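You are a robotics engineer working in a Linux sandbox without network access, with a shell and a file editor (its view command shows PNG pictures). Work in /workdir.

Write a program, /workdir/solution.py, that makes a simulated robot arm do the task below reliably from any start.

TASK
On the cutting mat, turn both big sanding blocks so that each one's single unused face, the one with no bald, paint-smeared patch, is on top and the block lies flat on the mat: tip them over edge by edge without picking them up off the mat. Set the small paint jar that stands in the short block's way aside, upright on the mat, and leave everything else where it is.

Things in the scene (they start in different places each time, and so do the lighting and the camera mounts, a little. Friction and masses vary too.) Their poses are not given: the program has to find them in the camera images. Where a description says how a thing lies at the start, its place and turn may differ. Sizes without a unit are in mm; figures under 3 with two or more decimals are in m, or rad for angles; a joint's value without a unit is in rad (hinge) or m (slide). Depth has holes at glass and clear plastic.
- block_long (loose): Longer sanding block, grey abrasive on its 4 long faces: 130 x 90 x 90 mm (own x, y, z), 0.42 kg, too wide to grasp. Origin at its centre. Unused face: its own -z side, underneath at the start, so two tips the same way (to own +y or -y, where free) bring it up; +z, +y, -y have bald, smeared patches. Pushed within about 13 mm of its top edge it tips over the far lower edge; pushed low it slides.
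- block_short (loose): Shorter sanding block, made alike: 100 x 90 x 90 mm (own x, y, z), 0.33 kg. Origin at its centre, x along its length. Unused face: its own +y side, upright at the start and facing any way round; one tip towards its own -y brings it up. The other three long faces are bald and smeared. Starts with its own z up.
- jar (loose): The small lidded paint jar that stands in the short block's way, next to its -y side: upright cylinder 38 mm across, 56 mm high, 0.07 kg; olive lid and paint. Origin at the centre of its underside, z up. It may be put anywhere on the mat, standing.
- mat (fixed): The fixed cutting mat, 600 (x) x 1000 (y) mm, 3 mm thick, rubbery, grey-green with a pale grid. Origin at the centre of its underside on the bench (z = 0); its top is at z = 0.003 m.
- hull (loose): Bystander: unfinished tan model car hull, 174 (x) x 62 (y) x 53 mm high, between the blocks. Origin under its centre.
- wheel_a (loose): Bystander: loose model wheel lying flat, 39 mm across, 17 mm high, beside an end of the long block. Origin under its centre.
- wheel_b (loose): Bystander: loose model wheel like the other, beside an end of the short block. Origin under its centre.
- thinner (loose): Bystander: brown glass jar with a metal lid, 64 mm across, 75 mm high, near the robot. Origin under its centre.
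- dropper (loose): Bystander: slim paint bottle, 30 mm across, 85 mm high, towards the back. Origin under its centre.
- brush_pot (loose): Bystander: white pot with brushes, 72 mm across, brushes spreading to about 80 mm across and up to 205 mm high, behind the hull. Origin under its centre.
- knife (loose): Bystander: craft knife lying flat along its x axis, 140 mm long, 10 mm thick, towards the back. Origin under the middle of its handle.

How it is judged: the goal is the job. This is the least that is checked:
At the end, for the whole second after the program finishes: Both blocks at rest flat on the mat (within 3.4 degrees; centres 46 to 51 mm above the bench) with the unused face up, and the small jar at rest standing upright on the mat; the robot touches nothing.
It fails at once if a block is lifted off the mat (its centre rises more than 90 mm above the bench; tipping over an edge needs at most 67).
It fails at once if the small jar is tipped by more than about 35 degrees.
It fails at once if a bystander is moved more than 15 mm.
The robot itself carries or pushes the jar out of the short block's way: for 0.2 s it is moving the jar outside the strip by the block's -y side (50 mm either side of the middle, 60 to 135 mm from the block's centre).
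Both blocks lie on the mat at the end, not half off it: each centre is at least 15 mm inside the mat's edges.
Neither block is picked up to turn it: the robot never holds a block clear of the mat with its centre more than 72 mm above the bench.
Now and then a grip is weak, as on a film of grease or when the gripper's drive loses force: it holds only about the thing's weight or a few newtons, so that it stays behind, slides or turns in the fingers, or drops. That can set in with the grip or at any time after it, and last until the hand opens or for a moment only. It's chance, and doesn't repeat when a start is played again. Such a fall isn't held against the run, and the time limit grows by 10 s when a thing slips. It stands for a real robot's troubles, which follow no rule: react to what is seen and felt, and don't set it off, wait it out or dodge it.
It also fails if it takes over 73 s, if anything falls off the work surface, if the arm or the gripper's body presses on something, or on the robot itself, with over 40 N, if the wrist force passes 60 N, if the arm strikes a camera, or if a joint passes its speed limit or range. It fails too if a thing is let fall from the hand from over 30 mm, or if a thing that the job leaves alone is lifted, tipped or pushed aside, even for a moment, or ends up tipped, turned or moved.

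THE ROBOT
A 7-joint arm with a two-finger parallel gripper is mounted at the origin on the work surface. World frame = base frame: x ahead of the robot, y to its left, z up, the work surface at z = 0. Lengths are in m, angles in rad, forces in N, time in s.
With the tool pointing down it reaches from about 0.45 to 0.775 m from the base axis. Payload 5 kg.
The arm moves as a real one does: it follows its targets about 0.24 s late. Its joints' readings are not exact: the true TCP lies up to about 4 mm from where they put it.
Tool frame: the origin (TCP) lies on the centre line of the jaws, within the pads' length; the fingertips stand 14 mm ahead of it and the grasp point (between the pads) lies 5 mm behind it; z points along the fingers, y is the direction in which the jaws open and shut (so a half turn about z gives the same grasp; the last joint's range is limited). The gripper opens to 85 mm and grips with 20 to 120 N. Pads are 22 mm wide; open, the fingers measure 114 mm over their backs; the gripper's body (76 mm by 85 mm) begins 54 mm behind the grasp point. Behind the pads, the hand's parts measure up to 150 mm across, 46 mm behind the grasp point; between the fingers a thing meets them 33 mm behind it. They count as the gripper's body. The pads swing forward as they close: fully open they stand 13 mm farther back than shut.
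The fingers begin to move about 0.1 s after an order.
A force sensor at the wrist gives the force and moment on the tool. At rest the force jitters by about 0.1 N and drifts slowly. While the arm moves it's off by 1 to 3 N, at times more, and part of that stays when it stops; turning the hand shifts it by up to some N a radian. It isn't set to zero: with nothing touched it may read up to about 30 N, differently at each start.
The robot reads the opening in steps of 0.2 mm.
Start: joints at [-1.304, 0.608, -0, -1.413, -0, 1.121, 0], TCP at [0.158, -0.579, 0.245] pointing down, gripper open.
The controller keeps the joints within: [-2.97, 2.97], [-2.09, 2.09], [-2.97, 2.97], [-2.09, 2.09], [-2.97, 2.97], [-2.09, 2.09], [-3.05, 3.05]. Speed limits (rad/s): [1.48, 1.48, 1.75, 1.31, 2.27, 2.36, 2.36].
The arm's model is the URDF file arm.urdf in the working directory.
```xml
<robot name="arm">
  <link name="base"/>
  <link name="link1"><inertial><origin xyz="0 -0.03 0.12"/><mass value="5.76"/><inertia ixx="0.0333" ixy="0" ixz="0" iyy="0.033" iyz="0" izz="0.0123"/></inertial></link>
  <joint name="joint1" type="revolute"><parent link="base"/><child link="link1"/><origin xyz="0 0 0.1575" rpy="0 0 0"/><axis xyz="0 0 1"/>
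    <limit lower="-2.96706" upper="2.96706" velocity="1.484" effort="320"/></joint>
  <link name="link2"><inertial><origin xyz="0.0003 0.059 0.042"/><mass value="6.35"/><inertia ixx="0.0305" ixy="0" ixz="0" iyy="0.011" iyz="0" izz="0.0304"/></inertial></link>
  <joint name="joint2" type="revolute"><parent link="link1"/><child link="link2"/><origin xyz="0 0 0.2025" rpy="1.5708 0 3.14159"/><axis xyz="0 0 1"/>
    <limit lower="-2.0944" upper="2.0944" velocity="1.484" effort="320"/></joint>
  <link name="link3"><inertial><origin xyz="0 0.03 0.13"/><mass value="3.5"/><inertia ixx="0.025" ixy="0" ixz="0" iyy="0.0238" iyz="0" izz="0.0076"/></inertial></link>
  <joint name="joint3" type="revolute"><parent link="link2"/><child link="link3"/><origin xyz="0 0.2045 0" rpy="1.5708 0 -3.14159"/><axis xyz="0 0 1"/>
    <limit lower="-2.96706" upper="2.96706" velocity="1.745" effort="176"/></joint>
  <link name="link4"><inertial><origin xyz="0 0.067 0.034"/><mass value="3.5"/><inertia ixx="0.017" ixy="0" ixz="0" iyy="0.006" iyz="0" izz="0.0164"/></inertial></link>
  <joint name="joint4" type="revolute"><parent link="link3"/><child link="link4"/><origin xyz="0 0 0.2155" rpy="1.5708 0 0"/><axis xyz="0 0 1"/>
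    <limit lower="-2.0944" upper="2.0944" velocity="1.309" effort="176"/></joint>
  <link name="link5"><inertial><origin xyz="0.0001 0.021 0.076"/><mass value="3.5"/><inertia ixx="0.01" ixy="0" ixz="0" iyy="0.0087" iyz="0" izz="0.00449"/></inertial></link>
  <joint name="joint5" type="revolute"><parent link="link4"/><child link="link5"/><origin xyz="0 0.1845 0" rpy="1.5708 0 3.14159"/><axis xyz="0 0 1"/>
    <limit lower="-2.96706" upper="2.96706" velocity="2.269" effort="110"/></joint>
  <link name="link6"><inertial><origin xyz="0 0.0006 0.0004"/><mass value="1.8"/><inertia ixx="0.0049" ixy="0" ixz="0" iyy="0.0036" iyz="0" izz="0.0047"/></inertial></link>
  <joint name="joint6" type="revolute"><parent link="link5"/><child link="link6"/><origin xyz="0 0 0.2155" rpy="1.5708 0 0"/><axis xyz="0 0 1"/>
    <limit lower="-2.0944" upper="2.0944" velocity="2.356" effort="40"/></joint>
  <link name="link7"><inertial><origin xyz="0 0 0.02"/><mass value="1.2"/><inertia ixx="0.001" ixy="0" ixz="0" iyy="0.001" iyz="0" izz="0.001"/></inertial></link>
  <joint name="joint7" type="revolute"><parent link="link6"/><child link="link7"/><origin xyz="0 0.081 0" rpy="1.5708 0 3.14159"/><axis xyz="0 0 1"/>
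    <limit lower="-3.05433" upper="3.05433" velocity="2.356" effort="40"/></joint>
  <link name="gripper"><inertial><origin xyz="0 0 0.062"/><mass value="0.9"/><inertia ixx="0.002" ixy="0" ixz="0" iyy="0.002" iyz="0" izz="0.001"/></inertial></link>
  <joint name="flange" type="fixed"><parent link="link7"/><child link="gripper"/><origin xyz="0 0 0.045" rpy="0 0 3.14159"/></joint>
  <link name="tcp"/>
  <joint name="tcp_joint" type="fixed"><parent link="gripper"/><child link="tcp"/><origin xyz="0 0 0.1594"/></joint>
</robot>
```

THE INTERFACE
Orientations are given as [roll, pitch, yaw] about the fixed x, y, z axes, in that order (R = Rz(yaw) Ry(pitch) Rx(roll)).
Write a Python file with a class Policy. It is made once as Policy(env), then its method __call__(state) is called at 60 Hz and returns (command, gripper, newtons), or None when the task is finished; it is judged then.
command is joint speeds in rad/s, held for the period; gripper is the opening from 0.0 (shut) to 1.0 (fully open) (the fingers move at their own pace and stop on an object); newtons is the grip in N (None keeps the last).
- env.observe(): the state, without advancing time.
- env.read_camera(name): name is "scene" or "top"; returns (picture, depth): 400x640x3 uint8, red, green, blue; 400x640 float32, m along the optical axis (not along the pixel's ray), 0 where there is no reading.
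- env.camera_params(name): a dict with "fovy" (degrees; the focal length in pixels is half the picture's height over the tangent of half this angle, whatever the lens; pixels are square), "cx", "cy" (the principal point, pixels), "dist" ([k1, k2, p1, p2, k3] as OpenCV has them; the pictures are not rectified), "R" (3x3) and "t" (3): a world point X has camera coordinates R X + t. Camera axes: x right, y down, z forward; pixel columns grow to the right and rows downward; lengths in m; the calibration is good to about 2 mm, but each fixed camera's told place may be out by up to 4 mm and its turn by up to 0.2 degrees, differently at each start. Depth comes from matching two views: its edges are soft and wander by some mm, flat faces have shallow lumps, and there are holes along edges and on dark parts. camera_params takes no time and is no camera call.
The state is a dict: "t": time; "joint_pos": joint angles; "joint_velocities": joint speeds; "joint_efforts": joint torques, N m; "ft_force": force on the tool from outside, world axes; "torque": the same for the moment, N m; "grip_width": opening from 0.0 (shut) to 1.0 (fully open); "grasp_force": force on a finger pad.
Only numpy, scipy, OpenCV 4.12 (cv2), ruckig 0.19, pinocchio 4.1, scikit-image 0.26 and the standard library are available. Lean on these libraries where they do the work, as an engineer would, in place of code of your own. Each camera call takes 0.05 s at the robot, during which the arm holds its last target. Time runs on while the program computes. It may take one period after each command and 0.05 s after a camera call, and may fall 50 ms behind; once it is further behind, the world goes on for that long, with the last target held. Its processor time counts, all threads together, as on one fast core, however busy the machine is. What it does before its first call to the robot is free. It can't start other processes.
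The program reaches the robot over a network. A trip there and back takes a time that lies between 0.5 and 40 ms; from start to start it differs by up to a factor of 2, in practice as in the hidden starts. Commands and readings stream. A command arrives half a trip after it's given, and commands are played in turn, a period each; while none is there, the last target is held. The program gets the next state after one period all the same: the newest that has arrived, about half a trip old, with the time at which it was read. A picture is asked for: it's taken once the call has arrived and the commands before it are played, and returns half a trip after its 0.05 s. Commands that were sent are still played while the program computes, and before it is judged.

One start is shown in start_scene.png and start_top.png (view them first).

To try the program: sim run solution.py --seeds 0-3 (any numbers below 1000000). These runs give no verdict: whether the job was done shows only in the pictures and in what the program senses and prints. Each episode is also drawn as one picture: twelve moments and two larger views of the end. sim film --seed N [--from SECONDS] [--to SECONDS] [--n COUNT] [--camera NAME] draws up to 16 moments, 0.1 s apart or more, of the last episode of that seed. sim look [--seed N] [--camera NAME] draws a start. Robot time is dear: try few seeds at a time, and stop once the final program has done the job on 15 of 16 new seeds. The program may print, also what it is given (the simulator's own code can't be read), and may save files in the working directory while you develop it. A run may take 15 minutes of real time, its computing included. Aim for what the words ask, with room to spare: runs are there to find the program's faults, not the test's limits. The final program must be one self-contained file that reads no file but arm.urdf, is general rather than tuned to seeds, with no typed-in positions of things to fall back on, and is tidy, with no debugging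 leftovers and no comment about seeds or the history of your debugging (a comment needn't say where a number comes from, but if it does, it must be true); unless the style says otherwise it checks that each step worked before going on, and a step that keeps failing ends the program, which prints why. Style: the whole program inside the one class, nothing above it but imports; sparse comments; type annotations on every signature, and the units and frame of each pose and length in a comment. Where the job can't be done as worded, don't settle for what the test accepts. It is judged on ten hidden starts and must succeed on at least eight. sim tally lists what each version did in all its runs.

View /workdir/start_scene.png

View /workdir/start_top.png

```bash
cd /workdir; ls -la; sim --help; sim run --help; sim look --help; sim film --help; nproc; python -V
```

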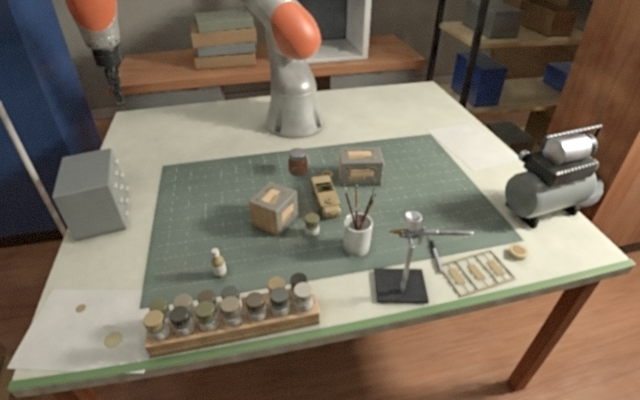

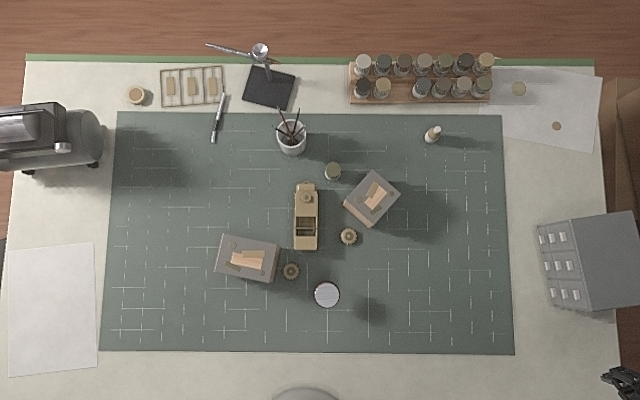

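```text
total 684
drwxr-xr-x  3 agent agent   4096 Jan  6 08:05 .
drwxr-xr-x 23 root  root    4096 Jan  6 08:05 ..
-rw-r--r--  1 agent agent   3293 Jan  1  1970 arm.urdf
drwxr-xr-x  2 agent agent   4096 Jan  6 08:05 pics
-rw-r--r--  1 agent agent 339961 Jan  1  1970 start_scene.png
-rw-r--r--  1 agent agent 340641 Jan  1  1970 start_top.png
usage: sim [-h] {run,look,film,tally} ...

positional arguments:
  {run,look,film,tally}

options:
  -h, --help            show this help message and exit
usage: sim run [-h] [--seeds SEEDS] [--film] program

positional arguments:
  program

options:
  -h, --help     show this help message and exit
  --seeds SEEDS
  --film
usage: sim look [-h] [--seed SEED] [--camera CAMERA]

options:
  -h, --help       show this help message and exit
  --seed SEED
  --camera CAMERA
usage: sim film [-h] [--seed SEED] [--from START] [--to STOP] [--n N]
                [--camera CAMERA]

options:
  -h, --help       show this help message and exit
  --seed SEED
  --from START
  --to STOP
  --n N
  --camera CAMERA
4
Python 3.13.15
```

```bash
cd /workdir; mkdir -p data; cat > cap.py <<'E'
import numpy as np, pickle, time, os
class Policy:
    def __init__(s, env):
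        s.env=env
    def __call__(s, st):
        d={'st':st}
        for n in ('top','scene'):
            d[n]=[s.env.read_camera(n) for _ in range(2)]
            d[n+'_p']=s.env.camera_params(n)
        k=0
        while os.path.exists(f'data/c{k}.pkl'): k+=1
        pickle.dump(d,open(f'data/c{k}.pkl','wb'))
        print(k,st, d['top_p'], d['scene_p'])
        return None
E
time sim run cap.py --seeds 0-3; ls data pics; sim look --seed 5 --camera top; python -c "import matplotlib" ; python -c "import mujoco"; pip list 2>/dev/null
```

```text
seed 0: ran (1.61 s)
  peaks (forces smoothed over 0.04 s; joint_speed as a share of its limit): {'wrist_N': 0.03, 'joint_speed': 0.0}
  printed:
    3 {'t': 0.0, 'joint_pos': array([-1.30401429e+00,  6.07792115e-01,  2.73422239e-05, -1.41319429e+00,
           -6.77005142e-08,  1.12056063e+00,  2.69537494e-05]), 'joint_velocities': array([-0.0021122 , -0.00056854, -0.00189085,  0.0003712 ,  0.00136269,
            0.00384118,  0.0002359 ]), 'joint_efforts': array([-2.21883793e-02, -5.81198217e+01, -4.57877097e-01,  2.39602975e+01,
           -6.46193640e-01, -1.85880207e-02,  2.00761292e-02]), 'ft_force': array([  6.87513922,  13.35556096, -22.37959303]), 'torque': array([ 0.46345202, -0.01830931,  0.1299691 ]), 'grasp_force': 0.0, 'grip_width': 0.9995316159250585} {'fovy': 45.08854047230701, 'cx': 313.3285416236895, 'cy': 192.07389224239344, 'dist': array([0.02386116, 0.        , 0.        , 0.        , 0.        ]), 'R': array([[-0.0058853 , -0.99998081,  0.00193315],
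           [-0.9857667 ,  0.00547681, -0.16802984],
           [ 0.16801603, -0.00289454, -0.98578001]]), 't': array([-0.01790767,  0.57110339,  1.10432601])} {'fovy': 54.15881144943038, 'cx': 321.72027763453707, 'cy': 193.36660197570353, 'dist': array([-0.08080911,  0.        ,  0.        ,  0.        ,  0.        ]), 'R': array([[ 0.23748635,  0.97138172,  0.00421714],
           [ 0.62819023, -0.15026759, -0.76341122],
           [-0.74093   ,  0.18394891, -0.64589901]]), 't': array([-0.12717818, -0.31096726,  1.54689993])}
seed 1: ran (1.57 s)
  peaks (forces smoothed over 0.04 s; joint_speed as a share of its limit): {'wrist_N': 0.03, 'joint_speed': 0.0}
  printed:
    2 {'t': 0.0, 'joint_pos': array([-1.30399697e+00,  6.07807994e-01,  3.17838749e-06, -1.41321154e+00,
            4.82692259e-06,  1.12060646e+00, -7.29404140e-06]), 'joint_velocities': array([-0.00180105,  0.00022167,  0.00216871,  0.00221195,  0.00162978,
            0.00222606,  0.0008455 ]), 'joint_efforts': array([-1.92583800e-02, -5.80980197e+01, -4.47396092e-01,  2.39862503e+01,
           -6.26772715e-01, -1.02145339e-02,  1.97347689e-02]), 'ft_force': array([  2.02796907, -12.6313275 ,  -5.76815783]), 'torque': array([ 0.03592151, -0.01924378,  0.04208319]), 'grasp_force': 0.0, 'grip_width': 0.9995316159250585} {'fovy': 45.08854047230701, 'cx': 313.3285416236895, 'cy': 192.07389224239344, 'dist': array([0.02386116, 0.        , 0.        , 0.        , 0.        ]), 'R': array([[-1.99505323e-02, -9.99796486e-01, -2.99388081e-03],
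           [-9.84139217e-01,  2.01658706e-02, -1.76247948e-01],
           [ 1.76272453e-01, -5.69844863e-04, -9.84341251e-01]]), 't': array([0.00282291, 0.5694862 , 1.1244959 ])} {'fovy': 54.15881144943038, 'cx': 321.72027763453707, 'cy': 193.36660197570353, 'dist': array([-0.08080911,  0.        ,  0.        ,  0.        ,  0.        ]), 'R': array([[ 0.2690392 ,  0.96310111,  0.00735933],
           [ 0.60231243, -0.16228168, -0.78159094],
           [-0.75155682,  0.21471121, -0.6237479 ]]), 't': array([-0.15363868, -0.29733595,  1.5344129 ])}
seed 2: ran (1.57 s)
  peaks (forces smoothed over 0.04 s; joint_speed as a share of its limit): {'wrist_N': 0.03, 'joint_speed': 0.0}
  printed:
    0 {'t': 0.0, 'joint_pos': array([-1.30397365e+00,  6.07808587e-01,  1.43223184e-05, -1.41319591e+00,
           -1.40242780e-05,  1.12062036e+00,  4.25326941e-06]), 'joint_velocities': array([ 0.00134199,  0.00107063,  0.00114649, -0.00118003,  0.00136712,
            0.00114037,  0.00018777]), 'joint_efforts': array([-2.25816953e-02, -5.81180315e+01, -4.79980871e-01,  2.39600597e+01,
           -6.40220755e-01, -1.71083515e-02, -3.50615655e-03]), 'ft_force': array([ -0.51277094,  -4.89629489, -19.17870474]), 'torque': array([ 0.08605459, -0.29089996,  0.07095428]), 'grasp_force': 0.0, 'grip_width': 0.9995316159250585} {'fovy': 45.08854047230701, 'cx': 313.3285416236895, 'cy': 192.07389224239344, 'dist': array([0.02386116, 0.        , 0.        , 0.        , 0.        ]), 'R': array([[ 0.01473867, -0.99949983,  0.02797974],
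           [-0.98516918, -0.01930019, -0.17049688],
           [ 0.17095161, -0.02505188, -0.98496089]]), 't': array([-0.0294616 ,  0.57300228,  1.12879853])} {'fovy': 54.15881144943038, 'cx': 321.72027763453707, 'cy': 193.36660197570353, 'dist': array([-0.08080911,  0.        ,  0.        ,  0.        ,  0.        ]), 'R': array([[ 0.23211381,  0.97250913, -0.01868599],
           [ 0.62051631, -0.16284107, -0.76709993],
           [-0.74905453,  0.16645952, -0.64125544]]), 't': array([-0.11139571, -0.32127508,  1.55720378])}
seed 3: ran (1.57 s)
  peaks (forces smoothed over 0.04 s; joint_speed as a share of its limit): {'wrist_N': 0.03, 'joint_speed': 0.0}
  printed:
    1 {'t': 0.0, 'joint_pos': array([-1.30399045e+00,  6.07805470e-01, -2.98363943e-06, -1.41319788e+00,
            2.81470287e-05,  1.12059733e+00,  9.71691922e-06]), 'joint_velocities': array([ 2.31310341e-04,  1.49057553e-03, -5.48557135e-04, -6.84611658e-04,
            3.36243932e-04, -6.83708496e-04, -8.97092046e-05]), 'joint_efforts': array([-4.47005182e-04, -5.81087213e+01, -4.68598299e-01,  2.39401490e+01,
           -6.40787567e-01, -4.45393662e-03,  2.42849349e-02]), 'ft_force': array([ 6.27321677, -0.07949129,  0.47984311]), 'torque': array([-0.00681689, -0.08250672,  0.04847349]), 'grasp_force': 0.0, 'grip_width': 0.9995316159250585} {'fovy': 45.08854047230701, 'cx': 313.3285416236895, 'cy': 192.07389224239344, 'dist': array([0.02386116, 0.        , 0.        , 0.        , 0.        ]), 'R': array([[ 0.02312766, -0.99970018, -0.00804069],
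           [-0.98962954, -0.02175266, -0.14198658],
           [ 0.14176911,  0.01124112, -0.98983592]]), 't': array([-0.00619673,  0.55312439,  1.14482374])} {'fovy': 54.15881144943038, 'cx': 321.72027763453707, 'cy': 193.36660197570353, 'dist': array([-0.08080911,  0.        ,  0.        ,  0.        ,  0.        ]), 'R': array([[ 0.24036916,  0.97066665, -0.00537714],
           [ 0.6215126 , -0.15815749, -0.76727329],
           [-0.74561703,  0.18108688, -0.64129774]]), 't': array([-0.11746538, -0.3223394 ,  1.55796263])}
4 run
data:
c0.pkl
c1.pkl
c2.pkl
c3.pkl

pics:
picture: /workdir/pics/look_1.png

real	0m5.929s
user	0m0.047s
sys	0m0.001s
Traceback (most recent call last):
  File "<string>", line 1, in <module>
    import matplotlib
ModuleNotFoundError: No module named 'matplotlib'
```

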